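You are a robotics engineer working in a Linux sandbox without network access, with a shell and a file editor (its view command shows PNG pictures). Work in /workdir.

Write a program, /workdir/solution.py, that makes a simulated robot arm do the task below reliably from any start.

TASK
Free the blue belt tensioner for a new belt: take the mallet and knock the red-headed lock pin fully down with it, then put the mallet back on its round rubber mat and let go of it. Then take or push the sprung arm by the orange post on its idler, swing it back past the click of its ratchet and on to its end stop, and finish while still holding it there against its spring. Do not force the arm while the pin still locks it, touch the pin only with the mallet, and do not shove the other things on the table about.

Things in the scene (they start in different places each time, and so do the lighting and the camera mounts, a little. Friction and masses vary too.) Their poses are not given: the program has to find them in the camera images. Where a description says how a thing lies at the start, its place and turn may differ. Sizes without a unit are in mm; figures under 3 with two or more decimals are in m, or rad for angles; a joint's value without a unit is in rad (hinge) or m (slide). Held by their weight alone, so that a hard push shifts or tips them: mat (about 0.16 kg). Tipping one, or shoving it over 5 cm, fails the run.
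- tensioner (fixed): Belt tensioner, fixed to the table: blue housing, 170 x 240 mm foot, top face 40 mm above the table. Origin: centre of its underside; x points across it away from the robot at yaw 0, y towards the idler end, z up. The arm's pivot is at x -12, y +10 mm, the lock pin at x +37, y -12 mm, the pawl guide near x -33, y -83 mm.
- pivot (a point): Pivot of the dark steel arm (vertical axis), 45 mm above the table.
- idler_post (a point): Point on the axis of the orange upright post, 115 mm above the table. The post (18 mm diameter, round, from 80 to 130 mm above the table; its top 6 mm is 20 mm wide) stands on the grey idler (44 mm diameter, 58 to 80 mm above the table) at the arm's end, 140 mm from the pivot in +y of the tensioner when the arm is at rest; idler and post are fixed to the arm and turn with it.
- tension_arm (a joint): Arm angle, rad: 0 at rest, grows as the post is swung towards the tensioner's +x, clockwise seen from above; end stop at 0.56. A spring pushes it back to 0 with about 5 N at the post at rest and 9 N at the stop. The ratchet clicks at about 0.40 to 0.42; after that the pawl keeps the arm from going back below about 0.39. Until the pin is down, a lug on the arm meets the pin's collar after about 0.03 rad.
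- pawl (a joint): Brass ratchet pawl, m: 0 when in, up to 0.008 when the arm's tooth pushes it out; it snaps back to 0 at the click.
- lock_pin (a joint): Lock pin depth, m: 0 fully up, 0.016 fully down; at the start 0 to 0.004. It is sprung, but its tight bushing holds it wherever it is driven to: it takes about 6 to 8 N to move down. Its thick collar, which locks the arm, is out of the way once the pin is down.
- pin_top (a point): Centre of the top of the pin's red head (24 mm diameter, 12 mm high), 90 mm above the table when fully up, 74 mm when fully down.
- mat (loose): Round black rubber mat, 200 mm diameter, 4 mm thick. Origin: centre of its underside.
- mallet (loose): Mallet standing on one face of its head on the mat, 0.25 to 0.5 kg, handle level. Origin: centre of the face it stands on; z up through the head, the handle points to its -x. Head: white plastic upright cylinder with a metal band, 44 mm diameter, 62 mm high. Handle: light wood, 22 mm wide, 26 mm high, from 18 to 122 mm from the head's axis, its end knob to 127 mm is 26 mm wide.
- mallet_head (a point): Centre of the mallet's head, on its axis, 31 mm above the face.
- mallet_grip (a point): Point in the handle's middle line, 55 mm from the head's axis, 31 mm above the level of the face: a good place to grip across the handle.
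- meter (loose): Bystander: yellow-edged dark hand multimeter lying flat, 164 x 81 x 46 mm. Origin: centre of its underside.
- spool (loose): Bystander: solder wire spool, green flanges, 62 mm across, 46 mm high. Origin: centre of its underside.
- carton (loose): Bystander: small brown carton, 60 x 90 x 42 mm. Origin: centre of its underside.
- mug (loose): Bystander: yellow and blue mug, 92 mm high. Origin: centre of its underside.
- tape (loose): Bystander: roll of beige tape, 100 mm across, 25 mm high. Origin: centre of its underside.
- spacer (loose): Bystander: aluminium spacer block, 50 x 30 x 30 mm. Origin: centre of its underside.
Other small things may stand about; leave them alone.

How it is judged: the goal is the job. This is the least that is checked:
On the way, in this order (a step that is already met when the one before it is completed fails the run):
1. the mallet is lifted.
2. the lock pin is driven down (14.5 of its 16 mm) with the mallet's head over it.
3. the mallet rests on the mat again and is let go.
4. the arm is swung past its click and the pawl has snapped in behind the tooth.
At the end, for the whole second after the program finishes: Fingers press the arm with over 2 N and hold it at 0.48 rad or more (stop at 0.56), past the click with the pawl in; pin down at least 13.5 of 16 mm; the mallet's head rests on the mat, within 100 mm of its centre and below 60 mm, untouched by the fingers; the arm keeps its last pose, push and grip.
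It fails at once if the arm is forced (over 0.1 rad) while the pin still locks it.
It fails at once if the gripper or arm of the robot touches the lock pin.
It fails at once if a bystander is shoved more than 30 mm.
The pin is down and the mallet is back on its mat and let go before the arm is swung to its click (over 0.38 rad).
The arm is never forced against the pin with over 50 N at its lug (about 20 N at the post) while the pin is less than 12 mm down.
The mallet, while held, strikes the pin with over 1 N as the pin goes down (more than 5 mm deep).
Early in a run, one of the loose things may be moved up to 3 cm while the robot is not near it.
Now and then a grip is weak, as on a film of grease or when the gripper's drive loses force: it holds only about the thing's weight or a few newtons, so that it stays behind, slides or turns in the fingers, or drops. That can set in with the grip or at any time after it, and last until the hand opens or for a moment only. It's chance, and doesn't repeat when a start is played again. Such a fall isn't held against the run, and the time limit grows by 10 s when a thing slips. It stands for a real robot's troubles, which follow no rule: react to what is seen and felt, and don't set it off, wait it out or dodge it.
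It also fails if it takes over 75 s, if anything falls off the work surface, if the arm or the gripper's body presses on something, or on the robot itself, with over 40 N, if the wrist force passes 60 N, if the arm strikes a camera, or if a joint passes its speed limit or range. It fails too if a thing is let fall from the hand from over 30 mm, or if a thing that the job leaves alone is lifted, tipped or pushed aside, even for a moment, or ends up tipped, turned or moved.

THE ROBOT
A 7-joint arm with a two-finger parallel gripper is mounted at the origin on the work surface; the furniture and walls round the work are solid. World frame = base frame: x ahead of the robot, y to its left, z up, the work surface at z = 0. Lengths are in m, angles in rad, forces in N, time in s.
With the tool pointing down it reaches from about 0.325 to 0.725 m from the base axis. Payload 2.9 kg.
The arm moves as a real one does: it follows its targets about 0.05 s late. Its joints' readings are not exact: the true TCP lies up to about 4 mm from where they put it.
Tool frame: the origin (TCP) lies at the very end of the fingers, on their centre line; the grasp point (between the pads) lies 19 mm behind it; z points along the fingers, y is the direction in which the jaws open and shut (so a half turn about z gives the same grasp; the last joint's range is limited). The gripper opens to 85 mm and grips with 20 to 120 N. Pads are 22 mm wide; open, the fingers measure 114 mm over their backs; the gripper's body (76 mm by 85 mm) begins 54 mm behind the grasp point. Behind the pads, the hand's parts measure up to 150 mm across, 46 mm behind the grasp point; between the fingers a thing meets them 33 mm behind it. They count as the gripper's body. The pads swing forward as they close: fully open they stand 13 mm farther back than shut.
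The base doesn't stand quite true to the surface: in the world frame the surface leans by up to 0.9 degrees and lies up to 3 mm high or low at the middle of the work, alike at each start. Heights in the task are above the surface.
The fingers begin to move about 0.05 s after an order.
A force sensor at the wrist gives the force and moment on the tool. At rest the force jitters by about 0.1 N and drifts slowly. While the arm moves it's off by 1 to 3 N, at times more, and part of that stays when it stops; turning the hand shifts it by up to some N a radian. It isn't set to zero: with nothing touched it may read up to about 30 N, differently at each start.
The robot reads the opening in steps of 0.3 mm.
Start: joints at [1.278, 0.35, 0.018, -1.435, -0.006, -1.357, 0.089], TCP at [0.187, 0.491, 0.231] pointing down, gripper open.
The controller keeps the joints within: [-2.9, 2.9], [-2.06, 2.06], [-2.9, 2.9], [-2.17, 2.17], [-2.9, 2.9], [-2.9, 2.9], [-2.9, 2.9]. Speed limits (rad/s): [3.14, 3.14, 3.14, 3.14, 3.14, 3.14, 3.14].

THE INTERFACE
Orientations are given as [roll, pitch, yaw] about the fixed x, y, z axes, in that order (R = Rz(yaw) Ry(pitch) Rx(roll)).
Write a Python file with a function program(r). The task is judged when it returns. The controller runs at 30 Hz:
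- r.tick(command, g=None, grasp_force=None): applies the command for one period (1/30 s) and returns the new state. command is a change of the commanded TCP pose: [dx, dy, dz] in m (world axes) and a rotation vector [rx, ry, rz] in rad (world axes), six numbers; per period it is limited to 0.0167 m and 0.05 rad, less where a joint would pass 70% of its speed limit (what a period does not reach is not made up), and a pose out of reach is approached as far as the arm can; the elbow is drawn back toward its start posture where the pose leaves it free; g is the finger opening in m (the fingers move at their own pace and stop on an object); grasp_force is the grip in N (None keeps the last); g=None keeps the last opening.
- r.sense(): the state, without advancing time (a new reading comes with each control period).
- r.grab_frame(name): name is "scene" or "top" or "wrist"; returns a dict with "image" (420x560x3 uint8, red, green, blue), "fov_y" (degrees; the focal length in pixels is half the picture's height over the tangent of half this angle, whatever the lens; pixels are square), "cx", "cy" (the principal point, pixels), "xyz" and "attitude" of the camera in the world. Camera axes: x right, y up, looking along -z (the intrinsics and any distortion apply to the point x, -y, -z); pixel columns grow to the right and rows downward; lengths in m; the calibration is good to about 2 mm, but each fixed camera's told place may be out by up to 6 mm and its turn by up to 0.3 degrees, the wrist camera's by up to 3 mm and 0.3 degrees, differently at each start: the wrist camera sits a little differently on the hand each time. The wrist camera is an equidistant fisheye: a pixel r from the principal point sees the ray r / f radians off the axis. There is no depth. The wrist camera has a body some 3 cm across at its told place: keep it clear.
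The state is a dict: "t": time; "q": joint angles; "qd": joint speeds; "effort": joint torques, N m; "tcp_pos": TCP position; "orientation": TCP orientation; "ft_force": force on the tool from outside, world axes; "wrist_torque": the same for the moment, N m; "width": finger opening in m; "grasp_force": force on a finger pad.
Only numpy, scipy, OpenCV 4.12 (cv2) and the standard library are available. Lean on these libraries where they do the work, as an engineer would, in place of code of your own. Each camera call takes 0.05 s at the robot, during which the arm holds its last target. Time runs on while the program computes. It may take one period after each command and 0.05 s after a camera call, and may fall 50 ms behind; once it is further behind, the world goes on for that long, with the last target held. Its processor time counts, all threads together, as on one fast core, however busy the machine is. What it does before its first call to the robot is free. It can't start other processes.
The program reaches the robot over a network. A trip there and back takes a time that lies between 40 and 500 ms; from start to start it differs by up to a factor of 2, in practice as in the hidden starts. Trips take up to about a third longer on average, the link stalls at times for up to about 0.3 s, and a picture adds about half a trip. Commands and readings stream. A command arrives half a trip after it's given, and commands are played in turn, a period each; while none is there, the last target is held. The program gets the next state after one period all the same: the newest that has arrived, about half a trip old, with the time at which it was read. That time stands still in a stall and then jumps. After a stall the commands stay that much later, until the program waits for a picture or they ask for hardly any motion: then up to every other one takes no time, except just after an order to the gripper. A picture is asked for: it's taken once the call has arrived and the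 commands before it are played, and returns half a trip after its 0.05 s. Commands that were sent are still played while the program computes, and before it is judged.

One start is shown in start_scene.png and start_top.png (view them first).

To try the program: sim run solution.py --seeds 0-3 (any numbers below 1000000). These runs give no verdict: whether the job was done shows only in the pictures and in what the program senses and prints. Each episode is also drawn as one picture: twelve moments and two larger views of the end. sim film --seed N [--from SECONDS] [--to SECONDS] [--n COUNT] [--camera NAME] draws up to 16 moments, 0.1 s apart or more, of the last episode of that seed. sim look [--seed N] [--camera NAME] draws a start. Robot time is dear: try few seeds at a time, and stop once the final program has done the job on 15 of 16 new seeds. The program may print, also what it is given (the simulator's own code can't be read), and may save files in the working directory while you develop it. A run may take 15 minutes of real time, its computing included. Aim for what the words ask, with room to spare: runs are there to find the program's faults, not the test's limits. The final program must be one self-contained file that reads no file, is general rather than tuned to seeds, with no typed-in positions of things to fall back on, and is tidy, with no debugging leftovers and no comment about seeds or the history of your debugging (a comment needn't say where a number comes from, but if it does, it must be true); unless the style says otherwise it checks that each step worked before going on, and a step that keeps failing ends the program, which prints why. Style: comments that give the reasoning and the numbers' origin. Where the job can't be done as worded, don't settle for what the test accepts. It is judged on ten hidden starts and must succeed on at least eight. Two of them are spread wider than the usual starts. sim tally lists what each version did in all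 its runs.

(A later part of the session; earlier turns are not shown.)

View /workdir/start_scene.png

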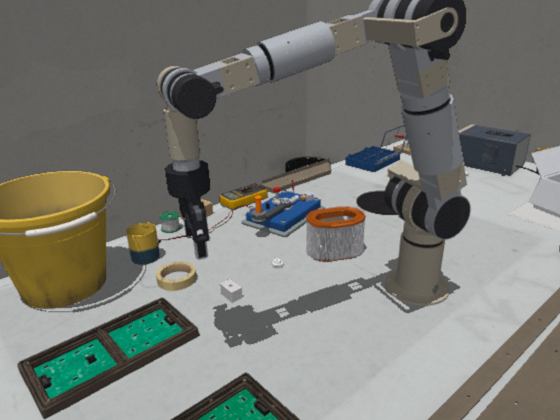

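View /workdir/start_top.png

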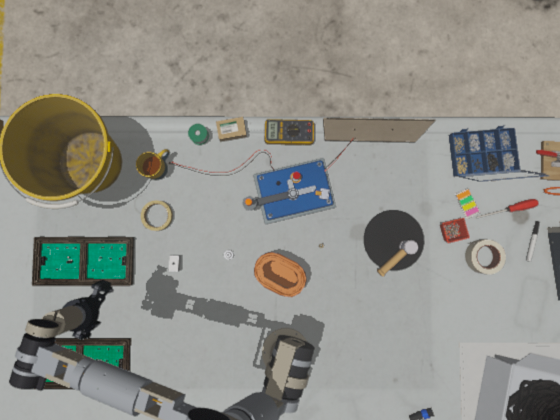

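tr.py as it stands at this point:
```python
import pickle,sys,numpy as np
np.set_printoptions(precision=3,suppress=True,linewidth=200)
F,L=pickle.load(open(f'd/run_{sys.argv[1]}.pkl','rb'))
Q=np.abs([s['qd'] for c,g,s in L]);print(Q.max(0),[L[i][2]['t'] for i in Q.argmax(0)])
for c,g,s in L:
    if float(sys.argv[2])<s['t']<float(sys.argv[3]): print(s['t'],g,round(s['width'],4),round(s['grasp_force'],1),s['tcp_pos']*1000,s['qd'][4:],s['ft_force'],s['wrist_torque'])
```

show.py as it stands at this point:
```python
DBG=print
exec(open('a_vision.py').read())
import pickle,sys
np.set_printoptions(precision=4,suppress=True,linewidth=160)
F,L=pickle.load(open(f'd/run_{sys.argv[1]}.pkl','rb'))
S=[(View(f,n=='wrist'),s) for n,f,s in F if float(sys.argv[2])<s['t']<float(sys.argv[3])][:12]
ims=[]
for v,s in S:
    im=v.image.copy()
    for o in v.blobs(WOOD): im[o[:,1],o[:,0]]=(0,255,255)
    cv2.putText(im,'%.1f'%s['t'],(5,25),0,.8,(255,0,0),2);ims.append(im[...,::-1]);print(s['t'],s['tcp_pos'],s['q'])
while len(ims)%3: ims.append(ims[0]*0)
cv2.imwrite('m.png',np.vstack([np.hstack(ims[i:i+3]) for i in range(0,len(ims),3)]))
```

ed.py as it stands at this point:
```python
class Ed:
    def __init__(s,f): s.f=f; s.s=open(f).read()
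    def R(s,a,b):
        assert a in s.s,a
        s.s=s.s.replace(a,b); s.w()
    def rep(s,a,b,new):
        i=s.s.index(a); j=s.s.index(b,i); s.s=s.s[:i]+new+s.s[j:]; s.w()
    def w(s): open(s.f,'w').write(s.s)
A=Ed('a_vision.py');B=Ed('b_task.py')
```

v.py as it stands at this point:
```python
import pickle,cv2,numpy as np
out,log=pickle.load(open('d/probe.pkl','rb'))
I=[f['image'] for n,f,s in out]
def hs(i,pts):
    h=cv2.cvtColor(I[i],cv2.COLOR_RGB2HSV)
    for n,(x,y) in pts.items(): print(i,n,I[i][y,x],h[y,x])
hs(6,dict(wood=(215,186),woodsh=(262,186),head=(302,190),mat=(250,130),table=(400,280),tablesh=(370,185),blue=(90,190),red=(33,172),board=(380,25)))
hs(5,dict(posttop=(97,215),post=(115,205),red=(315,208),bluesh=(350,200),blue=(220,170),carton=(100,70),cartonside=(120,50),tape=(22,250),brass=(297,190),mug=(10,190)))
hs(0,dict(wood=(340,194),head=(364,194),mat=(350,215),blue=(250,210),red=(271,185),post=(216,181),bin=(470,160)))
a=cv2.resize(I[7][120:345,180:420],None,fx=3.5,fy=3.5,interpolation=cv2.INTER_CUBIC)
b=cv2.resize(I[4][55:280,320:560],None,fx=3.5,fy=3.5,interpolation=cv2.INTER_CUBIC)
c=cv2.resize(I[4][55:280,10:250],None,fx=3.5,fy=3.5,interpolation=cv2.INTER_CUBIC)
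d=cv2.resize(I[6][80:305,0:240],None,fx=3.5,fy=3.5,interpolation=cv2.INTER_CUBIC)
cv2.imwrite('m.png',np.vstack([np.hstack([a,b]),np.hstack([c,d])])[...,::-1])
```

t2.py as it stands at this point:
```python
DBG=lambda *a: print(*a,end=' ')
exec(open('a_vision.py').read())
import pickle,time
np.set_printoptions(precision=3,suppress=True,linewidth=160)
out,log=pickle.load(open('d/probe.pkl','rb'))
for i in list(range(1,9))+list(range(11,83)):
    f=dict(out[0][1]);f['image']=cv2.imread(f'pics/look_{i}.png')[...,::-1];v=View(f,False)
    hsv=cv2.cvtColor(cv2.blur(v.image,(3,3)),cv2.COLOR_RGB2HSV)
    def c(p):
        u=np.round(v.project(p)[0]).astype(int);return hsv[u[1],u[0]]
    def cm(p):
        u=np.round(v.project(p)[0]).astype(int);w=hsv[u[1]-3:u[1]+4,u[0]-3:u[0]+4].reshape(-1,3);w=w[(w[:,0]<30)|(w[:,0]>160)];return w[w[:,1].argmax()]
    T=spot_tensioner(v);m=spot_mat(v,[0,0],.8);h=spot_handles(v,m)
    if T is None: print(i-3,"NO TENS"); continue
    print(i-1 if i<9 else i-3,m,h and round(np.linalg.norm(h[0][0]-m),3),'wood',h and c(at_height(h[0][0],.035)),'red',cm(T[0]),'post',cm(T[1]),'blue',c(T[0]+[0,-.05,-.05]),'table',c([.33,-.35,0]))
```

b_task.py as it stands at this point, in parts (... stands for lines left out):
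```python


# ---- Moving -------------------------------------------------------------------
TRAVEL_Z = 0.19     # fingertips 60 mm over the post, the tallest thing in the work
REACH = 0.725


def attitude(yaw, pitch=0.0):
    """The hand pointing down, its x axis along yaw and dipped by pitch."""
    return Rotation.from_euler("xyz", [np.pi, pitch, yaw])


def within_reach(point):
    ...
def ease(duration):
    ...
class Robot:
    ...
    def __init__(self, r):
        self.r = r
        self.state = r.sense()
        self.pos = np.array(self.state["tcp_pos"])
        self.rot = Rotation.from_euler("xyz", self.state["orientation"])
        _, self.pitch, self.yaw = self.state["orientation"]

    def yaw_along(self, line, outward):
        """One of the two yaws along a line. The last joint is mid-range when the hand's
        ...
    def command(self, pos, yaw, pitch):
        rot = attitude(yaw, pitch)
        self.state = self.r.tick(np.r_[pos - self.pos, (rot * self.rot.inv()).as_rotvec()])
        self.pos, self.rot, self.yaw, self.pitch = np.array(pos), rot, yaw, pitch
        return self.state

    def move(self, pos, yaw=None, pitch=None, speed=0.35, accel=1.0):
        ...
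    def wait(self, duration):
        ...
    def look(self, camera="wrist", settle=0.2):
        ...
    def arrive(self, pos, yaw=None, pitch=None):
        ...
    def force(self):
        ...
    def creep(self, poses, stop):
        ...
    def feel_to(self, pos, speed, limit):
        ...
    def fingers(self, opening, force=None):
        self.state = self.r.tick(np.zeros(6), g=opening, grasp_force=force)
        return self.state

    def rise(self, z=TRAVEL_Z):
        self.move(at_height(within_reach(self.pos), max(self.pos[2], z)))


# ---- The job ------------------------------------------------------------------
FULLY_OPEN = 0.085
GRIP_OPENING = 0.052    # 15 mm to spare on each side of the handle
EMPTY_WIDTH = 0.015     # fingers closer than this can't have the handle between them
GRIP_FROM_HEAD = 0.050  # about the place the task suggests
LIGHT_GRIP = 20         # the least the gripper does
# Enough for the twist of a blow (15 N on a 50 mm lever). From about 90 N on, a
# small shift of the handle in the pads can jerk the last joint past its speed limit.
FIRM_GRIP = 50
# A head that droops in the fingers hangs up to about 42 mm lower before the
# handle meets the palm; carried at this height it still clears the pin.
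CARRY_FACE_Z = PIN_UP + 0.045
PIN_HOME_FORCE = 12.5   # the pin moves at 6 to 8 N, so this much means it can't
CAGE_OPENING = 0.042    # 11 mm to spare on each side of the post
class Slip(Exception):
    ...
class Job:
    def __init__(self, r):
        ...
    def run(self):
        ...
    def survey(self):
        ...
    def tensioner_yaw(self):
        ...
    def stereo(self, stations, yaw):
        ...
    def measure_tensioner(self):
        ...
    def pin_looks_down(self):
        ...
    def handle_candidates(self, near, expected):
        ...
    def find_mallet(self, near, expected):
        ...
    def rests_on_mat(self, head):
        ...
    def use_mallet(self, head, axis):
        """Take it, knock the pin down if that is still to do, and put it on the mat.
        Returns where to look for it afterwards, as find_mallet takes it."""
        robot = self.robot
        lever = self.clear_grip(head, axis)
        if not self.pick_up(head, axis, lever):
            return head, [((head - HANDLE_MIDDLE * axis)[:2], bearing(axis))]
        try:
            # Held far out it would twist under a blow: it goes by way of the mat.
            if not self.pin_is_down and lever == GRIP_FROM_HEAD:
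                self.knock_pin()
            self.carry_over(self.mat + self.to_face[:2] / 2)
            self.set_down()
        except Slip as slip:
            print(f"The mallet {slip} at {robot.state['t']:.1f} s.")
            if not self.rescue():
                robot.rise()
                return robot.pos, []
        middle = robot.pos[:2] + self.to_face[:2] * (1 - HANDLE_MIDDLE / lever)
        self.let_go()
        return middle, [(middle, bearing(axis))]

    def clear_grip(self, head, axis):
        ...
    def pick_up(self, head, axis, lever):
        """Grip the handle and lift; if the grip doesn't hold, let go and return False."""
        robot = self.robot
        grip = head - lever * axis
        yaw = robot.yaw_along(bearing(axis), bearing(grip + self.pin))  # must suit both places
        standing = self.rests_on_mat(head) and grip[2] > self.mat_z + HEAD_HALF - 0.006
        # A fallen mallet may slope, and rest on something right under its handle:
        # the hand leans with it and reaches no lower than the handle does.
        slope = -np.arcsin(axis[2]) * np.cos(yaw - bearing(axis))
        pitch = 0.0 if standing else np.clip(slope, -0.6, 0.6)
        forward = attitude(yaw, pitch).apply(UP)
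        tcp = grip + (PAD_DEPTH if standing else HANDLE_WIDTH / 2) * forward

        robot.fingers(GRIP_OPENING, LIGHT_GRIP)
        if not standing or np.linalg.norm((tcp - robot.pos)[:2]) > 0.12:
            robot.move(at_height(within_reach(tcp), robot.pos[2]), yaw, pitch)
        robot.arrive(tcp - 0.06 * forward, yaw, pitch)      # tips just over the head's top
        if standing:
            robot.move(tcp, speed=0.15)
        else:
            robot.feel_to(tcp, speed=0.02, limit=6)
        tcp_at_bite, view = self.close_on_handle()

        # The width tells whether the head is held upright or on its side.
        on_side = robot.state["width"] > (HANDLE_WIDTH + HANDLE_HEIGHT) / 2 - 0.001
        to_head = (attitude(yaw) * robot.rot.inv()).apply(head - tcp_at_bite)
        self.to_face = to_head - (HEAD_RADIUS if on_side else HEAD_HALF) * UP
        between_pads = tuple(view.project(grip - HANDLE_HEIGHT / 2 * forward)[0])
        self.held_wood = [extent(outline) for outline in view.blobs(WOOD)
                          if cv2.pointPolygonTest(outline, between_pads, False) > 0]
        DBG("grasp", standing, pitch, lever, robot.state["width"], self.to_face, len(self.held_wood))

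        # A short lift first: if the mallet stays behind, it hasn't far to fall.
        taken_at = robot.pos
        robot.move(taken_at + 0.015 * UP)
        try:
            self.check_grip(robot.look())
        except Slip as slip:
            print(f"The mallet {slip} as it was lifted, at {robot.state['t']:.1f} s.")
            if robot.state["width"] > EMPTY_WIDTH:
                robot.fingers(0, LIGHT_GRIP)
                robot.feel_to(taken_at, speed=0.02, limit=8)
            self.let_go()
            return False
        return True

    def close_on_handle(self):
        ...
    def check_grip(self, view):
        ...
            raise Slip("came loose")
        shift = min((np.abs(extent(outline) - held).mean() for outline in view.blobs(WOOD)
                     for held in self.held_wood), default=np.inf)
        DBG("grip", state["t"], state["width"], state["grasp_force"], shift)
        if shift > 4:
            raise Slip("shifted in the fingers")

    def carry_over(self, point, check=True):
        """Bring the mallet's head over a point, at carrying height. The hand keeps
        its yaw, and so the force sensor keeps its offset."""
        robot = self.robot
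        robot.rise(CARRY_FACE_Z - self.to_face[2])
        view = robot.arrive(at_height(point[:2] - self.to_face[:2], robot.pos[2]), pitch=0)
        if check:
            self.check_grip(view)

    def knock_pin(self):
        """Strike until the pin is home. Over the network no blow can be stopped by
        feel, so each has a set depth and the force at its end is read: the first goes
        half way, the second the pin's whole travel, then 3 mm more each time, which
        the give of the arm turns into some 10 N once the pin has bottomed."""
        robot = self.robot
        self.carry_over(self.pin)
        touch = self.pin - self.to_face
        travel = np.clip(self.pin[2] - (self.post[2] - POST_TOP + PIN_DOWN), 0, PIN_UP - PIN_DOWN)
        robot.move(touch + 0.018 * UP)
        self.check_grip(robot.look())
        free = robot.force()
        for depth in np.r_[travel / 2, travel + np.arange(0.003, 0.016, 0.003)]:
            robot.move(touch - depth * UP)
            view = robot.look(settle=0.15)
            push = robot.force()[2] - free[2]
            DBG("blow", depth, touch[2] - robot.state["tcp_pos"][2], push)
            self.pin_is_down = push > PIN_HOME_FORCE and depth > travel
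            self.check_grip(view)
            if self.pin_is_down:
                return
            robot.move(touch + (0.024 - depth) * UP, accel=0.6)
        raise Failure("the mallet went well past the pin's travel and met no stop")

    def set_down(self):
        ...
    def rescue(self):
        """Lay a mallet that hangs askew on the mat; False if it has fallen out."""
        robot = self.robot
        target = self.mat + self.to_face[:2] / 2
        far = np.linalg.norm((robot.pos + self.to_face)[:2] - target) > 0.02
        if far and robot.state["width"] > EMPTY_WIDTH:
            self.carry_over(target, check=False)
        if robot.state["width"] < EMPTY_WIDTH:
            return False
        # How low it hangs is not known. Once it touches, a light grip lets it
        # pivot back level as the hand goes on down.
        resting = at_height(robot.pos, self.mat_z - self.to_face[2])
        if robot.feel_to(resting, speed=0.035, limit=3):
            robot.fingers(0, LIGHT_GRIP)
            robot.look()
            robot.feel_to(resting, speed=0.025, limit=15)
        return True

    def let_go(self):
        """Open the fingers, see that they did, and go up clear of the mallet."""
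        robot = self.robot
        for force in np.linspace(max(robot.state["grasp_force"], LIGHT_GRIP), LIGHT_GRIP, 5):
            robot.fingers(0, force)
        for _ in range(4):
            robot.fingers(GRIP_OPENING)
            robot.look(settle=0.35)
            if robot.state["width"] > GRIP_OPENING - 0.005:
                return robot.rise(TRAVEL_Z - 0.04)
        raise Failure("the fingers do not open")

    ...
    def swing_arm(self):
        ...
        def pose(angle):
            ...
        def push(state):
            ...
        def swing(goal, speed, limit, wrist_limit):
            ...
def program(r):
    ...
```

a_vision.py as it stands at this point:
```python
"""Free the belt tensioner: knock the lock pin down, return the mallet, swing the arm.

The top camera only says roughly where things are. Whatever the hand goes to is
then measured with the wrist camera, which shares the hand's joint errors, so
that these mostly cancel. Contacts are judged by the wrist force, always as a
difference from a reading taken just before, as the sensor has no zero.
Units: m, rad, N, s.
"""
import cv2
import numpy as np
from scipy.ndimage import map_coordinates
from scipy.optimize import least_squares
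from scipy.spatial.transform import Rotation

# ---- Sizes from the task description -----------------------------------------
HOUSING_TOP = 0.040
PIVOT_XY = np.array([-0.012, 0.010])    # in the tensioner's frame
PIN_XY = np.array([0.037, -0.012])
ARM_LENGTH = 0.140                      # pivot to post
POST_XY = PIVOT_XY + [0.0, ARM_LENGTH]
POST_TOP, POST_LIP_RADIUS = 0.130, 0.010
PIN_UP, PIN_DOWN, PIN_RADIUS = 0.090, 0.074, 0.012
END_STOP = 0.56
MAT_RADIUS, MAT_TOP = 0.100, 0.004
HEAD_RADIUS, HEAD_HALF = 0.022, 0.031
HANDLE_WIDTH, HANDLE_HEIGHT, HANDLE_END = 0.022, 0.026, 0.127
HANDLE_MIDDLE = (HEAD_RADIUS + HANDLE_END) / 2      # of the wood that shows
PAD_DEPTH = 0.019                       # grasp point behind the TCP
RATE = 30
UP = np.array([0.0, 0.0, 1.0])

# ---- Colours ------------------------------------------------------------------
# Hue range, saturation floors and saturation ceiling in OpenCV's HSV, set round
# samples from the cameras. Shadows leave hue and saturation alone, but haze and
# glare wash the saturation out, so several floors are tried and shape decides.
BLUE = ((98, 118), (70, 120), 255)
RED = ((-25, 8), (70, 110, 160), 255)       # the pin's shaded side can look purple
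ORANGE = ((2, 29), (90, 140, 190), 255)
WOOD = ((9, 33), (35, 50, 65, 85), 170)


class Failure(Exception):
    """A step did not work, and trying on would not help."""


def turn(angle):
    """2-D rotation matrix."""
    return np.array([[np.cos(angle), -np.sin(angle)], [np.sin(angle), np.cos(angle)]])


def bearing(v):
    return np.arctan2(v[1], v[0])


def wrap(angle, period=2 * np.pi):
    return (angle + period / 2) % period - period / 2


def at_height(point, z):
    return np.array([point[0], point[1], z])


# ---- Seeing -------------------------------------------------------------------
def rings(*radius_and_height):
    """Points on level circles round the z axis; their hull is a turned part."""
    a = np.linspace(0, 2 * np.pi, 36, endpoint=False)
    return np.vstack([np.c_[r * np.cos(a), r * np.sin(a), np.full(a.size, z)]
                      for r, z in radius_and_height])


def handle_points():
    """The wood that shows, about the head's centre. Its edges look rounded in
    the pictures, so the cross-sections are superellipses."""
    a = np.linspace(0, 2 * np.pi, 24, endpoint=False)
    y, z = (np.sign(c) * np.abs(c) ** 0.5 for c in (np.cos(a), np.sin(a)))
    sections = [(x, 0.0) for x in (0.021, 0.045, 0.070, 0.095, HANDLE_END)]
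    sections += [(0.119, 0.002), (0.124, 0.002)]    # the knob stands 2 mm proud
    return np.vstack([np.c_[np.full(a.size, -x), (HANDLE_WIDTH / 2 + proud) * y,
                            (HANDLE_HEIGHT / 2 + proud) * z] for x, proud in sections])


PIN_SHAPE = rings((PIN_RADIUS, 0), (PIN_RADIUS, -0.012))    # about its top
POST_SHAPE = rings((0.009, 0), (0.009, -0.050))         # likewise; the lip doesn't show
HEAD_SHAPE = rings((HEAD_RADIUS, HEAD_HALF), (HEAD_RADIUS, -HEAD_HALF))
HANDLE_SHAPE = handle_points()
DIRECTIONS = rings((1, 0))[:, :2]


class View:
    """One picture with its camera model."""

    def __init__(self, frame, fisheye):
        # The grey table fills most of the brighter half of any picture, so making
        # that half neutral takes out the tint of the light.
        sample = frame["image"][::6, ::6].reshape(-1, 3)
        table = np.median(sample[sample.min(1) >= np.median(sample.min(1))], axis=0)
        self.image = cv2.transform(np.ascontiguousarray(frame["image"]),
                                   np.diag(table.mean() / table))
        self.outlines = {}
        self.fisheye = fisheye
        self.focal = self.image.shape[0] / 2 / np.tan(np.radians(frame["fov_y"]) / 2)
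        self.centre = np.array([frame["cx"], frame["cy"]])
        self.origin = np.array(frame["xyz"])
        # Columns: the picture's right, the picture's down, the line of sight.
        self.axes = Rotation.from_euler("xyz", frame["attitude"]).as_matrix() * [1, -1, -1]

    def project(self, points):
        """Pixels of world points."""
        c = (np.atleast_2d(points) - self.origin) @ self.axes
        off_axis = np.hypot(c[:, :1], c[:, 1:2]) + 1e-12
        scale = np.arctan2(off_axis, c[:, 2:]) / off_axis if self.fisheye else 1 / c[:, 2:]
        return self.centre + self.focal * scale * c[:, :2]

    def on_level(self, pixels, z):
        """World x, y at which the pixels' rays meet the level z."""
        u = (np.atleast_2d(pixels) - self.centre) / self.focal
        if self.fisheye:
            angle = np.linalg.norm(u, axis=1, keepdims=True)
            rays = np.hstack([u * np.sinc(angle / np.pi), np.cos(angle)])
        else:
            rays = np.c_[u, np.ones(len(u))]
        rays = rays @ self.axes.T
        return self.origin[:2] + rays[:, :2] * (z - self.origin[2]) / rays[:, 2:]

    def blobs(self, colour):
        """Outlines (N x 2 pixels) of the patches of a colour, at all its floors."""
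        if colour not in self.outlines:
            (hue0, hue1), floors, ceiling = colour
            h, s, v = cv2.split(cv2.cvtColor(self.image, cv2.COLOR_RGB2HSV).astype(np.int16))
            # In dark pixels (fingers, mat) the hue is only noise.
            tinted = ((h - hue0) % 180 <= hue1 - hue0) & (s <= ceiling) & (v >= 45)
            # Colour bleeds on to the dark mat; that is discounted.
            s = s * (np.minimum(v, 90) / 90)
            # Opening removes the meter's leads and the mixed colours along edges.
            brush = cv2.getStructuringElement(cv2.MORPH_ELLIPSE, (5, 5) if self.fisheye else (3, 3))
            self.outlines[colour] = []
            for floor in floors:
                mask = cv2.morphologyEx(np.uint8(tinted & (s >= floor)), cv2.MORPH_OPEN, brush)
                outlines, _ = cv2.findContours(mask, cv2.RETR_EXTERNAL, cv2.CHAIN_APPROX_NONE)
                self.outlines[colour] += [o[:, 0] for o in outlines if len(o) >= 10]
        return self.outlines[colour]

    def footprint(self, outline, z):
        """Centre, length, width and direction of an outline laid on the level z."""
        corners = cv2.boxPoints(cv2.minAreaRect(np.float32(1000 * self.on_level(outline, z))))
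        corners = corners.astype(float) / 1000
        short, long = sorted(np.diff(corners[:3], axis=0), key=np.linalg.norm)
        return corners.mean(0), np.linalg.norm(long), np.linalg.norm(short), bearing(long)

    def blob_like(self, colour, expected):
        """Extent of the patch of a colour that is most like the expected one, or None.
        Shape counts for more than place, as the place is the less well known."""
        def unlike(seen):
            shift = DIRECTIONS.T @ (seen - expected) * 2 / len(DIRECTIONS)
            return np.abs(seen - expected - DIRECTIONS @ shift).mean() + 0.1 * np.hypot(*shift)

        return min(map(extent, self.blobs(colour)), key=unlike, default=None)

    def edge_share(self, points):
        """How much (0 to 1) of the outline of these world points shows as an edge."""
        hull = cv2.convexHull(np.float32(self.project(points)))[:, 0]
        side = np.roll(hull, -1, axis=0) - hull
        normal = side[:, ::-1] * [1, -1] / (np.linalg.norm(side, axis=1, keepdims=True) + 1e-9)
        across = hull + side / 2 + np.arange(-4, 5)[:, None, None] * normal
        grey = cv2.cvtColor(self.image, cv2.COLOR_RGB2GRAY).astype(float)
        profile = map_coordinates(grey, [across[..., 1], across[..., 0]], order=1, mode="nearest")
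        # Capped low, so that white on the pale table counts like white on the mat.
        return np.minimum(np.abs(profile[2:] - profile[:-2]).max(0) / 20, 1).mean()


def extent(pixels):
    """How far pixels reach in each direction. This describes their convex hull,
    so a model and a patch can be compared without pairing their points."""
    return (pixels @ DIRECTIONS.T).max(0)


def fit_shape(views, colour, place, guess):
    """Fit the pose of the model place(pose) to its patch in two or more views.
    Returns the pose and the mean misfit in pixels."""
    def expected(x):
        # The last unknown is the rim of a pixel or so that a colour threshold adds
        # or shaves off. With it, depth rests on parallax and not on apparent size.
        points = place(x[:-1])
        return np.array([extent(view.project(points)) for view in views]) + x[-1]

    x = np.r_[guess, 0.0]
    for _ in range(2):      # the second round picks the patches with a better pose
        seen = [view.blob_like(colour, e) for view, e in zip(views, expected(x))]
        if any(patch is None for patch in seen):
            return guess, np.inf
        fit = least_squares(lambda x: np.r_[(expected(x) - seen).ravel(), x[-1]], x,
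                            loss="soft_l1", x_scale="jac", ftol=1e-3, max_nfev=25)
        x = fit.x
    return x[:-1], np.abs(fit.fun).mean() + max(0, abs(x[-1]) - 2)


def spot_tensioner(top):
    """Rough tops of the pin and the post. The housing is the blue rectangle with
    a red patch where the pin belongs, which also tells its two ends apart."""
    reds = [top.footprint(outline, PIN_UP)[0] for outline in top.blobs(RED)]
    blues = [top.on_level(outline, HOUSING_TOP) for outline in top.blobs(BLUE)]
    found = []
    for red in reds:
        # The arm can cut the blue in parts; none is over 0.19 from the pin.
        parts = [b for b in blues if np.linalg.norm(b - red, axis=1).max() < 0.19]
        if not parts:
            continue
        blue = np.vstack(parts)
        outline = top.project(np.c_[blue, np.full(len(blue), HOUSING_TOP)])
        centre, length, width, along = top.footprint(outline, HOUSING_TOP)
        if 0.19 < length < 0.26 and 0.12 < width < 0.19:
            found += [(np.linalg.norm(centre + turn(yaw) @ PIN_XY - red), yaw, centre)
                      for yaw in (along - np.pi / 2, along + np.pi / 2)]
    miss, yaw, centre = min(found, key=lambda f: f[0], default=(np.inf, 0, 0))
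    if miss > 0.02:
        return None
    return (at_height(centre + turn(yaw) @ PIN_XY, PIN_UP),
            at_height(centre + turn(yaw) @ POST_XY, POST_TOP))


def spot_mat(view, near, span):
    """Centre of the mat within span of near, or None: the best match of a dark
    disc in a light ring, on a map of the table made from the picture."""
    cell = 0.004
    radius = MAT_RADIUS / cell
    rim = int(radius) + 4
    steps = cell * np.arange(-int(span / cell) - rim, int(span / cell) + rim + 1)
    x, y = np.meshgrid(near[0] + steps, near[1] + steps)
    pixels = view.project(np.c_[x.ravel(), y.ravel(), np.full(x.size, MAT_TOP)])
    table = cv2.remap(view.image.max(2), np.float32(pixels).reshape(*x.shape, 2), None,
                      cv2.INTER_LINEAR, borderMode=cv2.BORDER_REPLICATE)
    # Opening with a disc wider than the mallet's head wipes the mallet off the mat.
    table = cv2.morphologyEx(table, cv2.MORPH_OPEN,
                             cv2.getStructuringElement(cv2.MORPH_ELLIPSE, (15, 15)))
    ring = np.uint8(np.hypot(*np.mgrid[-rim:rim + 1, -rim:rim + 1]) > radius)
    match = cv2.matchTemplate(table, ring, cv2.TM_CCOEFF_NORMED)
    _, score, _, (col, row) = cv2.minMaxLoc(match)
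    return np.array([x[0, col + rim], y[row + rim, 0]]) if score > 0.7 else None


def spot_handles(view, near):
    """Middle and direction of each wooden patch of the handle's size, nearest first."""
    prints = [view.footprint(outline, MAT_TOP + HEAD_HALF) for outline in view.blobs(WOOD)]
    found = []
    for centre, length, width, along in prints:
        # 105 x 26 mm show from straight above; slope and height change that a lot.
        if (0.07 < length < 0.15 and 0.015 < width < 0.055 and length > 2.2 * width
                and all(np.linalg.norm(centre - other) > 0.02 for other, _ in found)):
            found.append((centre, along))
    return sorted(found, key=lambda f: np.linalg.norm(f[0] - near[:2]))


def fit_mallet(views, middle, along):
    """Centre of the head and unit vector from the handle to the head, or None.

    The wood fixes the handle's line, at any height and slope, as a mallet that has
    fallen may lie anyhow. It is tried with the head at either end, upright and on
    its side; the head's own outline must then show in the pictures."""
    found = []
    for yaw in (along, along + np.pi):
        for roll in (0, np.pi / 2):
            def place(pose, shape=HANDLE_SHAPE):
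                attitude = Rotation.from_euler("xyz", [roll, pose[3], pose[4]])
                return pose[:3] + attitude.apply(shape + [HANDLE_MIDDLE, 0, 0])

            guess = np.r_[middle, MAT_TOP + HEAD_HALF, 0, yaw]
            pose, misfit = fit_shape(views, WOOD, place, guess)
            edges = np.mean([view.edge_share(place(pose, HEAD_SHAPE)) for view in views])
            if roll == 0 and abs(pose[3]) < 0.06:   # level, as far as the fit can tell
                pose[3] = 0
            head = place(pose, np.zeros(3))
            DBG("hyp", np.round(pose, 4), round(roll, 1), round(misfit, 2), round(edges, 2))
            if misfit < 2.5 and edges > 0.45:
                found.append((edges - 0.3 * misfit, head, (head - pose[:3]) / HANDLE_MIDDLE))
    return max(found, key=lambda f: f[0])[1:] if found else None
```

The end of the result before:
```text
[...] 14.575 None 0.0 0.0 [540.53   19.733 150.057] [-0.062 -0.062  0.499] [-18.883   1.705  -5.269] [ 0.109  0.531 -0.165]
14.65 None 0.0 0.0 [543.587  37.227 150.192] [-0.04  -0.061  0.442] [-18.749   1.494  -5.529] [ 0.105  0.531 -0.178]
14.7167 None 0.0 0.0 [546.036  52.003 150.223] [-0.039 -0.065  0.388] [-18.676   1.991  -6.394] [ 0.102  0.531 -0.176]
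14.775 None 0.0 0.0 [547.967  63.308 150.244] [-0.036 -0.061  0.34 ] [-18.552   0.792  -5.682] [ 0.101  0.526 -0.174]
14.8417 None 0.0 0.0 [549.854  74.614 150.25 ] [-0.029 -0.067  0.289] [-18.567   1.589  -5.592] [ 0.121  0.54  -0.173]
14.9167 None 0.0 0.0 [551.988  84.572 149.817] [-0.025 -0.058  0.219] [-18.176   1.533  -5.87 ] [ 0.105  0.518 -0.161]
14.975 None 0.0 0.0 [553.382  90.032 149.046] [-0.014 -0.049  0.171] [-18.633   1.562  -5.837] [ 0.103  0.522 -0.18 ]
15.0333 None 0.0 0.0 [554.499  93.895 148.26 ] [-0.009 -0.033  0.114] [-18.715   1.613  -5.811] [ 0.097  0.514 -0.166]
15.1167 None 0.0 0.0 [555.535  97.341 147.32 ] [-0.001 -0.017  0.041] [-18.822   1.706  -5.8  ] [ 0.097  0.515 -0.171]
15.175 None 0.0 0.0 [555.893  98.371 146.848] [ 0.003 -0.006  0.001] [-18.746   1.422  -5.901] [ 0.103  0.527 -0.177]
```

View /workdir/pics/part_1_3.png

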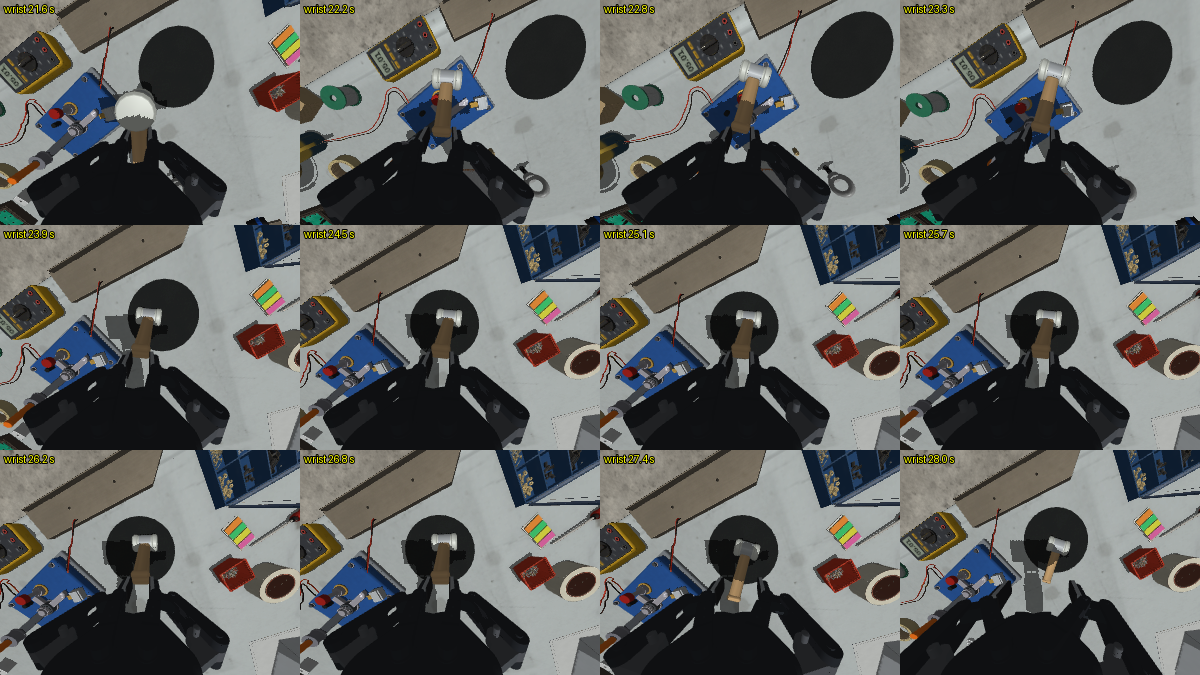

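```bash
cd /workdir; cat > t5.py <<'E'
DBG=lambda *a:0
exec(open('a_vision.py').read())
import pickle
np.set_printoptions(precision=3,suppress=True,linewidth=160)
out,log=pickle.load(open('d/probe.pkl','rb'))
T,S=View(out[0][1],False),View(out[1][1],False)
Y=((18,30),(150,),255)
E=[extent(max(v.blobs(Y),key=cv2.contourArea)) for v in (T,S)]
def m(p): return rings((p[2],0),(p[3],p[4]))+[p[0],p[1],0]
ok=DIRECTIONS[:,0]>-0.2
f=least_squares(lambda p:np.concatenate([(extent(v.project(m(p)))-e)[ok] for v,e in zip((T,S),E)]),[.6,.65,.1,.14,.25],loss='soft_l1');print(f.x,np.abs(f.fun).mean())
B=f.x;r=[]
b0=max(T.blobs(Y),key=cv2.contourArea)
for i in list(range(1,9))+list(range(11,83)):
    g=dict(out[0][1]);g['image']=cv2.imread(f'pics/look_{i}.png')[...,::-1]
    sh=cv2.minMaxLoc(cv2.matchTemplate(np.ascontiguousarray(g['image'][215:320,5:170]),np.ascontiguousarray(out[0][1]['image'][238:295,30:142]),cv2.TM_CCOEFF_NORMED))[3]
    g['cx']+=sh[0]-25;g['cy']+=sh[1]-23
    pin,post=spot_tensioner(View(g,False));yaw=bearing(post-pin)-bearing(POST_XY-PIN_XY);pv=post[:2]-turn(yaw)@[0,.14]
    d=min(np.linalg.norm(pv+turn(yaw-a)@[.024,.217]-B[:2])-B[3] for a in np.linspace(0,.6,7))
    r.append((d,i-3,post[0],post[1],yaw,np.linalg.norm(pv+turn(yaw-.6)@[.011,.14])))
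r=np.array(sorted(r));print(r[:8],r.min(0),r.max(0))
E
python3 t5.py
```

```text
[0.626 0.636 0.079 0.143 0.148] 3.0523381633499493
[[ 0.063 15.     0.546  0.361 -0.082  0.709]
 [ 0.067  3.     0.507  0.364  0.034  0.684]
 [ 0.068 12.     0.522  0.364 -0.198  0.68 ]
 [ 0.098 -1.     0.516  0.328  0.068  0.678]
 [ 0.099 18.     0.399  0.339  0.393  0.601]
 [ 0.103 76.     0.518  0.319  0.139  0.68 ]
 [ 0.111 78.     0.495  0.317  0.127  0.658]
 [ 0.116 32.     0.43   0.33   0.164  0.609]] [ 0.063 -2.     0.367  0.03  -0.591  0.53 ] [ 0.413 79.     0.607  0.364  0.683  0.725]
```

```bash
cd /workdir; python3 - <<'E'
from ed import *
B.rep("        if far and robot","    def let_go",'''        resting_z = self.mat_z - self.to_face[2]
        if far and robot.state["width"] > EMPTY_WIDTH:
            # At worst it hangs by its knob, and must not be dragged over the pin.
            robot.rise(PIN_UP + MALLET_LENGTH + 0.01)
            if robot.state["width"] > EMPTY_WIDTH:
                robot.move(at_height(target - self.to_face[:2], robot.pos[2]), pitch=0)
                robot.arrive(at_height(robot.pos, self.mat_z + MALLET_LENGTH + 0.005))
        if robot.state["width"] < EMPTY_WIDTH:
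            return False
        # How low it hangs is not known. Once it touches, a light grip lets it
        # pivot back level as the hand goes on down.
        if robot.feel_to(at_height(robot.pos, resting_z), speed=0.028, limit=5):
            robot.fingers(0, LIGHT_GRIP)
            robot.look()
            robot.feel_to(at_height(robot.pos, resting_z), speed=0.016, limit=8)
        return True

''')
B.R("def carry_over(self, point, check=True)","def carry_over(self, point)")
B.rep("        view = robot.arrive(at_height(point[:2]","    def knock_pin",'''        over = at_height(point[:2] - self.to_face[:2], robot.pos[2])
        self.check_grip(robot.arrive(over, pitch=0))

''')
A.R("HANDLE_MIDDLE = ","MALLET_LENGTH = HANDLE_END + HEAD_RADIUS\nHANDLE_MIDDLE = ")
B.R('''        raise Failure("the mallet went well past the pin's travel and met no stop")''','''        print("The mallet went well past the pin's travel and met no stop.")''')
B.R("""            robot.feel_to(tcp, speed=0.02, limit=6)""","""            robot.arrive(tcp - 0.03 * forward)              # tips just over the handle
            robot.feel_to(tcp, speed=0.02, limit=6)""")
B.R("        tcp = grip + (PAD_DEPTH if","        # The fit puts the rounded handle about 3 mm too high.\n        tcp = grip + (PAD_DEPTH + 0.003 if")
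# remember where the mallet left the fingers
B.R("""        return self.state

    def move""","""        if self.state["grasp_force"] > 5 and self.state["width"] > EMPTY_WIDTH:
            self.last_held_at = np.array(self.state["tcp_pos"])
        return self.state

    def move""")
B.R("""self.state["orientation"]

    def yaw_along""","""self.state["orientation"]
        self.last_held_at = self.pos    # where to start looking for a dropped thing

    def yaw_along""")
B.R("return robot.pos, []","return robot.last_held_at, []")
B.R("EMPTY_WIDTH = 0.015     # fingers closer than this can't have the handle between them\n","")
B.R("TRAVEL_Z = 0.19     #","TRAVEL_Z = 0.19         #")
B.R("REACH = 0.725\n","REACH = 0.725           # from the robot's description\nEMPTY_WIDTH = 0.015     # fingers closer than this can't have the handle between them\n")
E
. ./inj.sh; (inj 6 0.5,0.0224,3; inj 7 1.05,0.05,25; inj 9 3.5,0.03,15) | grep -v '^    grip'
```

```text
seed 6: ran (42.46 s)
  peaks (forces smoothed over 0.04 s; joint_speed as a share of its limit): {'wrist_N': 21.19, 'joint_speed': 0.42}
  printed:
    tens 3.8917 [0.5776 0.1153 0.0952] [0.5124 0.2728 0.1345] 0.4666 0.6458 0.0012 rel 0.0393
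    hyp [ 0.5244 -0.2496  0.0428  0.      0.7765] 0 0.45 1.0
    hyp [ 0.5245 -0.2494  0.045   0.0706  0.78  ] 1.6 0.8 0.16
    hyp [ 0.525  -0.2489  0.0424 -0.0978  3.9208] 0 0.65 0.28
    hyp [ 0.5252 -0.2487  0.0441 -0.1312  3.9237] 1.6 0.93 0.17
    mallet 7.225 (array([ 0.5775, -0.1974,  0.0428]), array([0.7134, 0.7008, 0.    ]))
    grasp True 0.0 0.05 0.0224 [ 0.0325  0.0367 -0.0082] 4
    INJECT 12.9 [ 0.5462 -0.1975  0.1447]
    blow 0.008 0.0074 5.0007
    blow 0.019 0.0155 14.8034
    down -0.0006
    hyp [ 0.5156 -0.2324  0.0433  0.      0.8507] 0 0.55 1.0
    hyp [ 0.5158 -0.2321  0.0451  0.0811  0.8519] 1.6 1.09 0.18
    hyp [ 0.5164 -0.2315  0.0426 -0.1318  3.9956] 0 0.71 0.3
    hyp [ 0.5164 -0.2314  0.0444 -0.133   3.9971] 1.6 0.91 0.2
    mallet 26.475 (array([ 0.5647, -0.1764,  0.0433]), array([0.6595, 0.7517, 0.    ]))
    tens 30.1167 [0.5777 0.1151 0.0796] [0.5125 0.2728 0.1346] 0.4902 0.6569 0.0014 rel 0.055
    spring 38.8833 8.2716
    stop 0.592 0.5698 14.737 [16.5354  3.9046 -7.5434]
    Done: holding the arm on its stop, at 0.57 rad with 15 N.
    d/run_52059.pkl
seed 6 drawn, picture: /workdir/pics/film_14_6.png
1 run
seed 7: ran (61.75 s)
  peaks (forces smoothed over 0.04 s; joint_speed as a share of its limit): {'wrist_N': 18.32, 'joint_speed': 0.71}
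  printed:
    tens 3.6083 [0.5006 0.1157 0.0934] [0.4445 0.2769 0.1326] 0.4407 0.5952 0.0014 rel 0.0392
    hyp [ 0.3696 -0.2324  0.042   0.      0.2015] 0 0.44 1.0
    hyp [ 0.3698 -0.2324  0.0434  0.0601  0.206 ] 1.6 0.51 0.18
    hyp [ 0.3706 -0.232   0.0405 -0.0941  3.3483] 0 0.7 0.41
    hyp [ 0.3707 -0.2321  0.042  -0.1353  3.3508] 1.6 0.71 0.26
    mallet 6.8833 (array([ 0.4426, -0.2175,  0.042 ]), array([0.9798, 0.2002, 0.    ]))
    grasp True 0.0 0.05 0.0215 [ 0.0463  0.0107 -0.0078] 4
    INJECT 13.2833 [ 0.4363 -0.0108  0.1446]
    The mallet came loose at 14.2 s.
    hyp [ 0.3275  0.1859  0.0368 -0.5396 -0.1109] 0 0.92 0.44
    hyp [ 0.3276  0.186   0.0373 -0.468  -0.1122] 1.6 0.51 0.86
    hyp [0.3277 0.1859 0.0363 0.5578 3.0294] 0 1.1 0.55
    hyp [0.3283 0.1858 0.0381 0.4552 3.0286] 1.6 0.85 0.38
    mallet 22.5333 (array([0.3937, 0.1785, 0.0709]), array([ 0.8869, -0.0999,  0.4511]))
    resync [0.3274 0.186  0.0921] [0.3296 0.1879 0.1091] [ 1.953   0.4661 -1.1635 -2.1696  0.1571 -0.5433  0.8652]
    grasp False -0.468 0.05 0.0248 [ 0.0499 -0.0055 -0.0111] 4
    blow 0.008 0.0092 -0.1898
    blow 0.019 0.0166 17.1372
    down 0.0004
    hyp [ 0.3474 -0.2096  0.0264 -0.0936 -0.1123] 0 0.56 0.66
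    hyp [ 0.3476 -0.2097  0.0282 -0.0355 -0.1098] 1.6 0.36 1.0
    hyp [ 0.3488 -0.2098  0.0261  0.      3.0376] 0 0.78 0.37
    hyp [ 0.349  -0.2098  0.0273 -0.0569  3.0391] 1.6 0.63 0.22
    mallet 44.8917 (array([ 0.4216, -0.2178,  0.0309]), array([ 0.9934, -0.1095,  0.0355]))
    tens 48.5833 [0.5008 0.1154 0.078 ] [0.4445 0.2771 0.1321] 0.4662 0.6201 0.0019 rel 0.0541
    spring 57.175 7.9891
    stop 0.654 0.5793 13.6288 [14.5814  0.1368 -6.775 ]
    Done: holding the arm on its stop, at 0.58 rad with 14 N.
    d/run_17807.pkl
seed 7 drawn, picture: /workdir/pics/film_15_7.png
1 run
seed 9: ran (52.22 s, 0.05 s of it while the program computed)
  peaks (forces smoothed over 0.04 s; joint_speed as a share of its limit): {'wrist_N': 21.41, 'joint_speed': 0.61}
  printed:
    tens 3.45 [0.4992 0.1376 0.0952] [0.3795 0.2593 0.1335] 0.4493 0.6856 0.0015 rel 0.0383
    hyp [ 0.5678 -0.1807  0.0447 -0.1039  0.1049] 0 0.59 0.25
    hyp [ 0.5682 -0.1807  0.0466 -0.0478  0.1063] 1.6 1.54 0.17
    hyp [ 0.5686 -0.1807  0.0421  0.      3.2459] 0 0.53 0.87
    hyp [ 0.569  -0.1808  0.0438  0.0085  3.245 ] 1.6 0.92 0.17
    mallet 6.3917 (array([ 0.4945, -0.1884,  0.0421]), array([-0.9946, -0.1041,  0.    ]))
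    grasp True 0.0 0.05 0.0215 [-0.0529 -0.0039 -0.007 ] 4
    INJECT 14.9833 [0.5557 0.1395 0.0948]
    blow 0.008 0.0074 5.4018
    blow 0.019 0.0093 14.6392
    The mallet left the fingers at 16.5 s.
    hyp [0.5727 0.1397 0.0488 0.0974 1.2537] 0 0.79 0.4
    hyp [0.5727 0.1399 0.0506 0.1178 1.2523] 1.6 0.81 0.21
    hyp [ 0.573   0.1408  0.0488 -0.1557  4.3953] 0 0.62 0.47
    hyp [ 0.5732  0.1412  0.0515 -0.181   4.397 ] 1.6 0.58 0.93
    mallet 21.4667 (array([0.5505, 0.0715, 0.0649]), array([-0.3051, -0.9352,  0.18  ]))
    grasp False 0.181 0.05 0.0251 [-0.019  -0.0458 -0.0109] 4
    down -0.0019
    hyp [ 0.4996 -0.171   0.0261  0.     -1.9409] 0 0.53 0.53
    hyp [ 0.4997 -0.1708  0.0276 -0.0519 -1.9383] 1.6 0.54 0.99
    hyp [ 0.4994 -0.1717  0.0275  0.      1.202 ] 0 0.76 0.24
    hyp [ 0.4993 -0.1719  0.0279 -0.027   1.1998] 1.6 0.76 0.22
    mallet 37.0667 (array([ 0.473 , -0.2402,  0.0315]), array([-0.3588, -0.932 ,  0.0519]))
    tens 40.475 [0.4993 0.1373 0.0792] [0.3795 0.2591 0.1333] 0.479 0.6462 0.0016 rel 0.0542
    spring 48.8667 8.3865
    stop 0.584 0.5672 15.6065 [15.9751  8.0872 -8.7175]
    Done: holding the arm on its stop, at 0.57 rad with 16 N.
    d/run_49855.pkl
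seed 9 drawn, picture: /workdir/pics/film_16_9.png
1 run
```

```bash
cd /workdir; for f in d/run_*.pkl; do n=${f#d/run_}; n=${n%.pkl}; echo -n "$n "; python3 tr.py $n 0 0; done; python3 tr.py 52059 9.9 13.6 | cut -c1-140 | awk 'NR%3==0'; python3 show.py 52059 9 16 >/dev/null
```

View /workdir/m.png

```text
17807 [2.241 1.502 2.14  1.002 2.198 1.137 1.783] [23.6667, 23.8583, 23.7333, 31.9167, 23.8583, 31.8833, 23.8583]
22947 [0.601 0.445 0.322 0.434 0.46  0.545 1.241] [3.475, 16.575, 1.3333, 23.775, 15.2833, 30.8917, 55.925]
26496 [0.704 0.454 0.576 0.72  0.305 0.594 1.267] [5.6083, 44.2167, 48.9, 44.2417, 49.0, 20.7417, 50.7167]
3145 [0.732 0.396 0.36  0.61  0.221 0.553 1.279] [4.7, 37.85, 1.2, 37.8167, 2.9917, 7.4583, 27.4083]
39747 [0.639 0.445 0.303 0.643 0.154 0.641 1.304] [4.9333, 6.3083, 1.1167, 30.9667, 24.7, 25.8833, 28.175]
49855 [0.72  0.46  0.494 0.664 0.788 0.64  1.927] [38.2167, 36.275, 12.4833, 36.3083, 29.725, 16.9083, 12.4833]
52059 [0.718 0.45  0.388 0.715 0.171 0.545 1.324] [5.125, 25.7833, 1.3583, 6.5917, 1.1917, 7.8167, 4.95]
71038 [0.803 0.447 0.335 0.731 0.307 0.517 1.282] [5.125, 5.175, 1.2417, 5.2333, 30.9833, 25.8667, 32.975]
72338 [0.611 0.41  0.492 0.501 0.197 0.713 1.263] [31.7833, 37.0083, 41.8667, 38.725, 41.8, 37.1083, 46.825]
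73116 [0.715 0.434 0.368 0.709 0.135 0.505 1.261] [4.8583, 5.1667, 1.1333, 5.325, 29.3417, 25.4083, 33.3167]
74155 [0.686 0.586 0.301 0.646 0.461 0.501 1.269] [37.7167, 19.6, 1.1417, 19.6333, 15.5833, 8.675, 51.6167]
7738 [0.575 0.452 0.314 0.656 0.137 0.621 1.273] [19.3167, 26.3417, 1.1083, 26.3417, 31.8083, 24.4333, 31.7083]
95768 [0.713 0.46  0.35  0.632 0.259 0.689 1.964] [26.3667, 24.5333, 1.1917, 5.8167, 27.0167, 22.6333, 4.5083]
9.95 0.0162 0.0233 18.4 [ 544.959 -234.093   20.019] [-0.012  0.026  0.016] [-10.65   22.308   5.847] [ 0.858  0.704 -0.11 ]
10.05 0.009000000000000001 0.0233 18.8 [ 544.939 -234.142   19.961] [-0.016 -0.001  0.01 ] [-9.921 21.892  6.516] [ 0.864  0.673 -0.084]
10.1583 0.0 0.0233 19.1 [ 544.93  -234.167   19.931] [-0.007 -0.001  0.006] [-10.487  22.169   7.197] [ 0.914  0.73  -0.075]
10.2583 0 0.0233 19.3 [ 544.929 -234.184   19.889] [-0.009 -0.     0.005] [-10.519  21.937   7.831] [ 0.943  0.781 -0.045]
10.3333 0 0.023 23.0 [ 544.88  -234.183   19.859] [-0.013  0.009 -0.005] [-11.328  22.571   8.922] [ 1.024  0.864 -0.037]
10.45 None 0.0227 36.9 [ 544.86  -234.164   19.861] [-0.007 -0.002 -0.002] [-12.636  23.08   10.604] [1.175 1.063 0.034]
10.8583 None 0.0224 46.5 [ 544.882 -234.193   19.843] [-0.002 -0.003 -0.006] [-13.626  23.483  12.167] [1.318 1.259 0.066]
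10.9583 None 0.0224 46.3 [ 544.85  -234.168   19.827] [-0.     0.002  0.02 ] [-13.145  23.234  12.488] [1.277 1.106 0.055]
11.0417 None 0.0224 46.2 [ 545.158 -234.016   20.25 ] [-0.002  0.021  0.045] [-10.498  22.216   4.217] [ 0.829  0.731 -0.043]
11.15 None 0.0221 46.3 [ 544.166 -233.398   24.437] [-0.026 -0.176 -0.076] [-6.732 20.68  -2.59 ] [ 0.33   0.29  -0.226]
11.25 None 0.0221 48.2 [ 542.382 -233.397   31.307] [-0.003 -0.077  0.092] [-8.16  20.758 -1.4  ] [ 0.448  0.451 -0.092]
11.575 None 0.0221 46.8 [ 544.998 -234.128   35.175] [ 0.    -0.001 -0.011] [-7.175 20.242 -2.189] [ 0.371  0.344 -0.181]
11.675 None 0.0221 46.8 [ 545.295 -234.243   35.54 ] [ 0.    -0.002 -0.006] [-7.328 20.219 -2.196] [ 0.358  0.345 -0.168]
11.7667 None 0.0221 46.8 [ 545.132 -234.073   36.349] [-0.003 -0.085 -0.005] [-6.692 20.838 -3.167] [ 0.374  0.322 -0.184]
11.875 None 0.0221 46.8 [ 544.773 -233.769   45.302] [-0.002 -0.275 -0.001] [-7.327 20.681 -3.117] [ 0.373  0.351 -0.195]
11.9667 None 0.0221 46.8 [ 545.644 -234.429   60.892] [-0.01  -0.338  0.033] [-7.456 19.728 -1.655] [ 0.34   0.295 -0.19 ]
12.075 None 0.0221 46.8 [ 545.422 -234.295   83.168] [-0.008 -0.476 -0.066] [-8.031 20.313 -2.412] [ 0.387  0.366 -0.18 ]
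12.1417 None 0.0221 46.8 [ 545.817 -234.484   98.912] [-0.008 -0.48  -0.001] [-7.313 20.282 -1.741] [ 0.377  0.33  -0.192]
12.225 None 0.0221 46.8 [ 546.068 -234.646  117.364] [-0.01  -0.429  0.002] [-7.303 20.764 -1.123] [ 0.375  0.321 -0.182]
12.375 None 0.0221 47.0 [ 546.643 -234.995  140.137] [-0.012 -0.08  -0.06 ] [-7.283 20.796  0.929] [ 0.393  0.317 -0.183]
12.4667 None 0.0221 46.6 [ 546.116 -234.67   140.357] [ 0.001 -0.085  0.002] [-6.944 20.747 -3.684] [ 0.341  0.327 -0.185]
12.5833 None 0.0221 46.8 [ 545.512 -234.261  143.207] [-0.002 -0.003  0.079] [-7.212 19.938 -1.388] [ 0.331  0.299 -0.176]
12.6667 None 0.0221 46.8 [ 545.901 -233.403  144.112] [-0.015  0.008  0.166] [-8.025 18.877 -3.019] [ 0.25   0.366 -0.194]
12.7833 None 0.0221 47.0 [ 546.944 -222.335  145.464] [0.001 0.064 0.222] [-7.709 18.894 -1.404] [ 0.221  0.308 -0.203]
12.875 None 0.0221 47.2 [ 546.297 -203.558  144.745] [0.01  0.061 0.342] [-8.284 20.401 -2.253] [ 0.354  0.323 -0.185]
12.9583 0.0224 0.0221 47.3 [ 546.255 -182.554  144.728] [-0.002  0.112  0.462] [-6.98  19.625 -2.416] [ 0.313  0.335 -0.174]
13.0833 None 0.0221 47.3 [ 546.967 -145.614  144.94 ] [-0.001  0.095  0.538] [-6.181 19.35  -2.34 ] [ 0.288  0.329 -0.191]
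13.175 None 0.0221 47.3 [ 547.441 -114.674  144.978] [-0.008  0.081  0.595] [-6.997 20.828 -2.495] [ 0.366  0.337 -0.2  ]
13.25 None 0.0221 47.3 [547.774 -88.587 145.087] [-0.025  0.064  0.63 ] [-7.808 20.022 -3.501] [ 0.352  0.342 -0.186]
13.375 None 0.0221 47.3 [548.229 -44.676 145.17 ] [-0.035  0.027  0.628] [-7.449 20.188 -2.42 ] [ 0.375  0.336 -0.17 ]
13.45 None 0.0221 47.3 [548.459 -18.726 145.186] [-0.037  0.011  0.602] [-7.711 20.027 -2.632] [ 0.377  0.333 -0.188]
13.5667 None 0.0221 47.3 [548.581  21.032 145.14 ] [0.027 0.001 0.485] [-7.386 21.875 -1.74 ] [ 0.484  0.29  -0.186]
```

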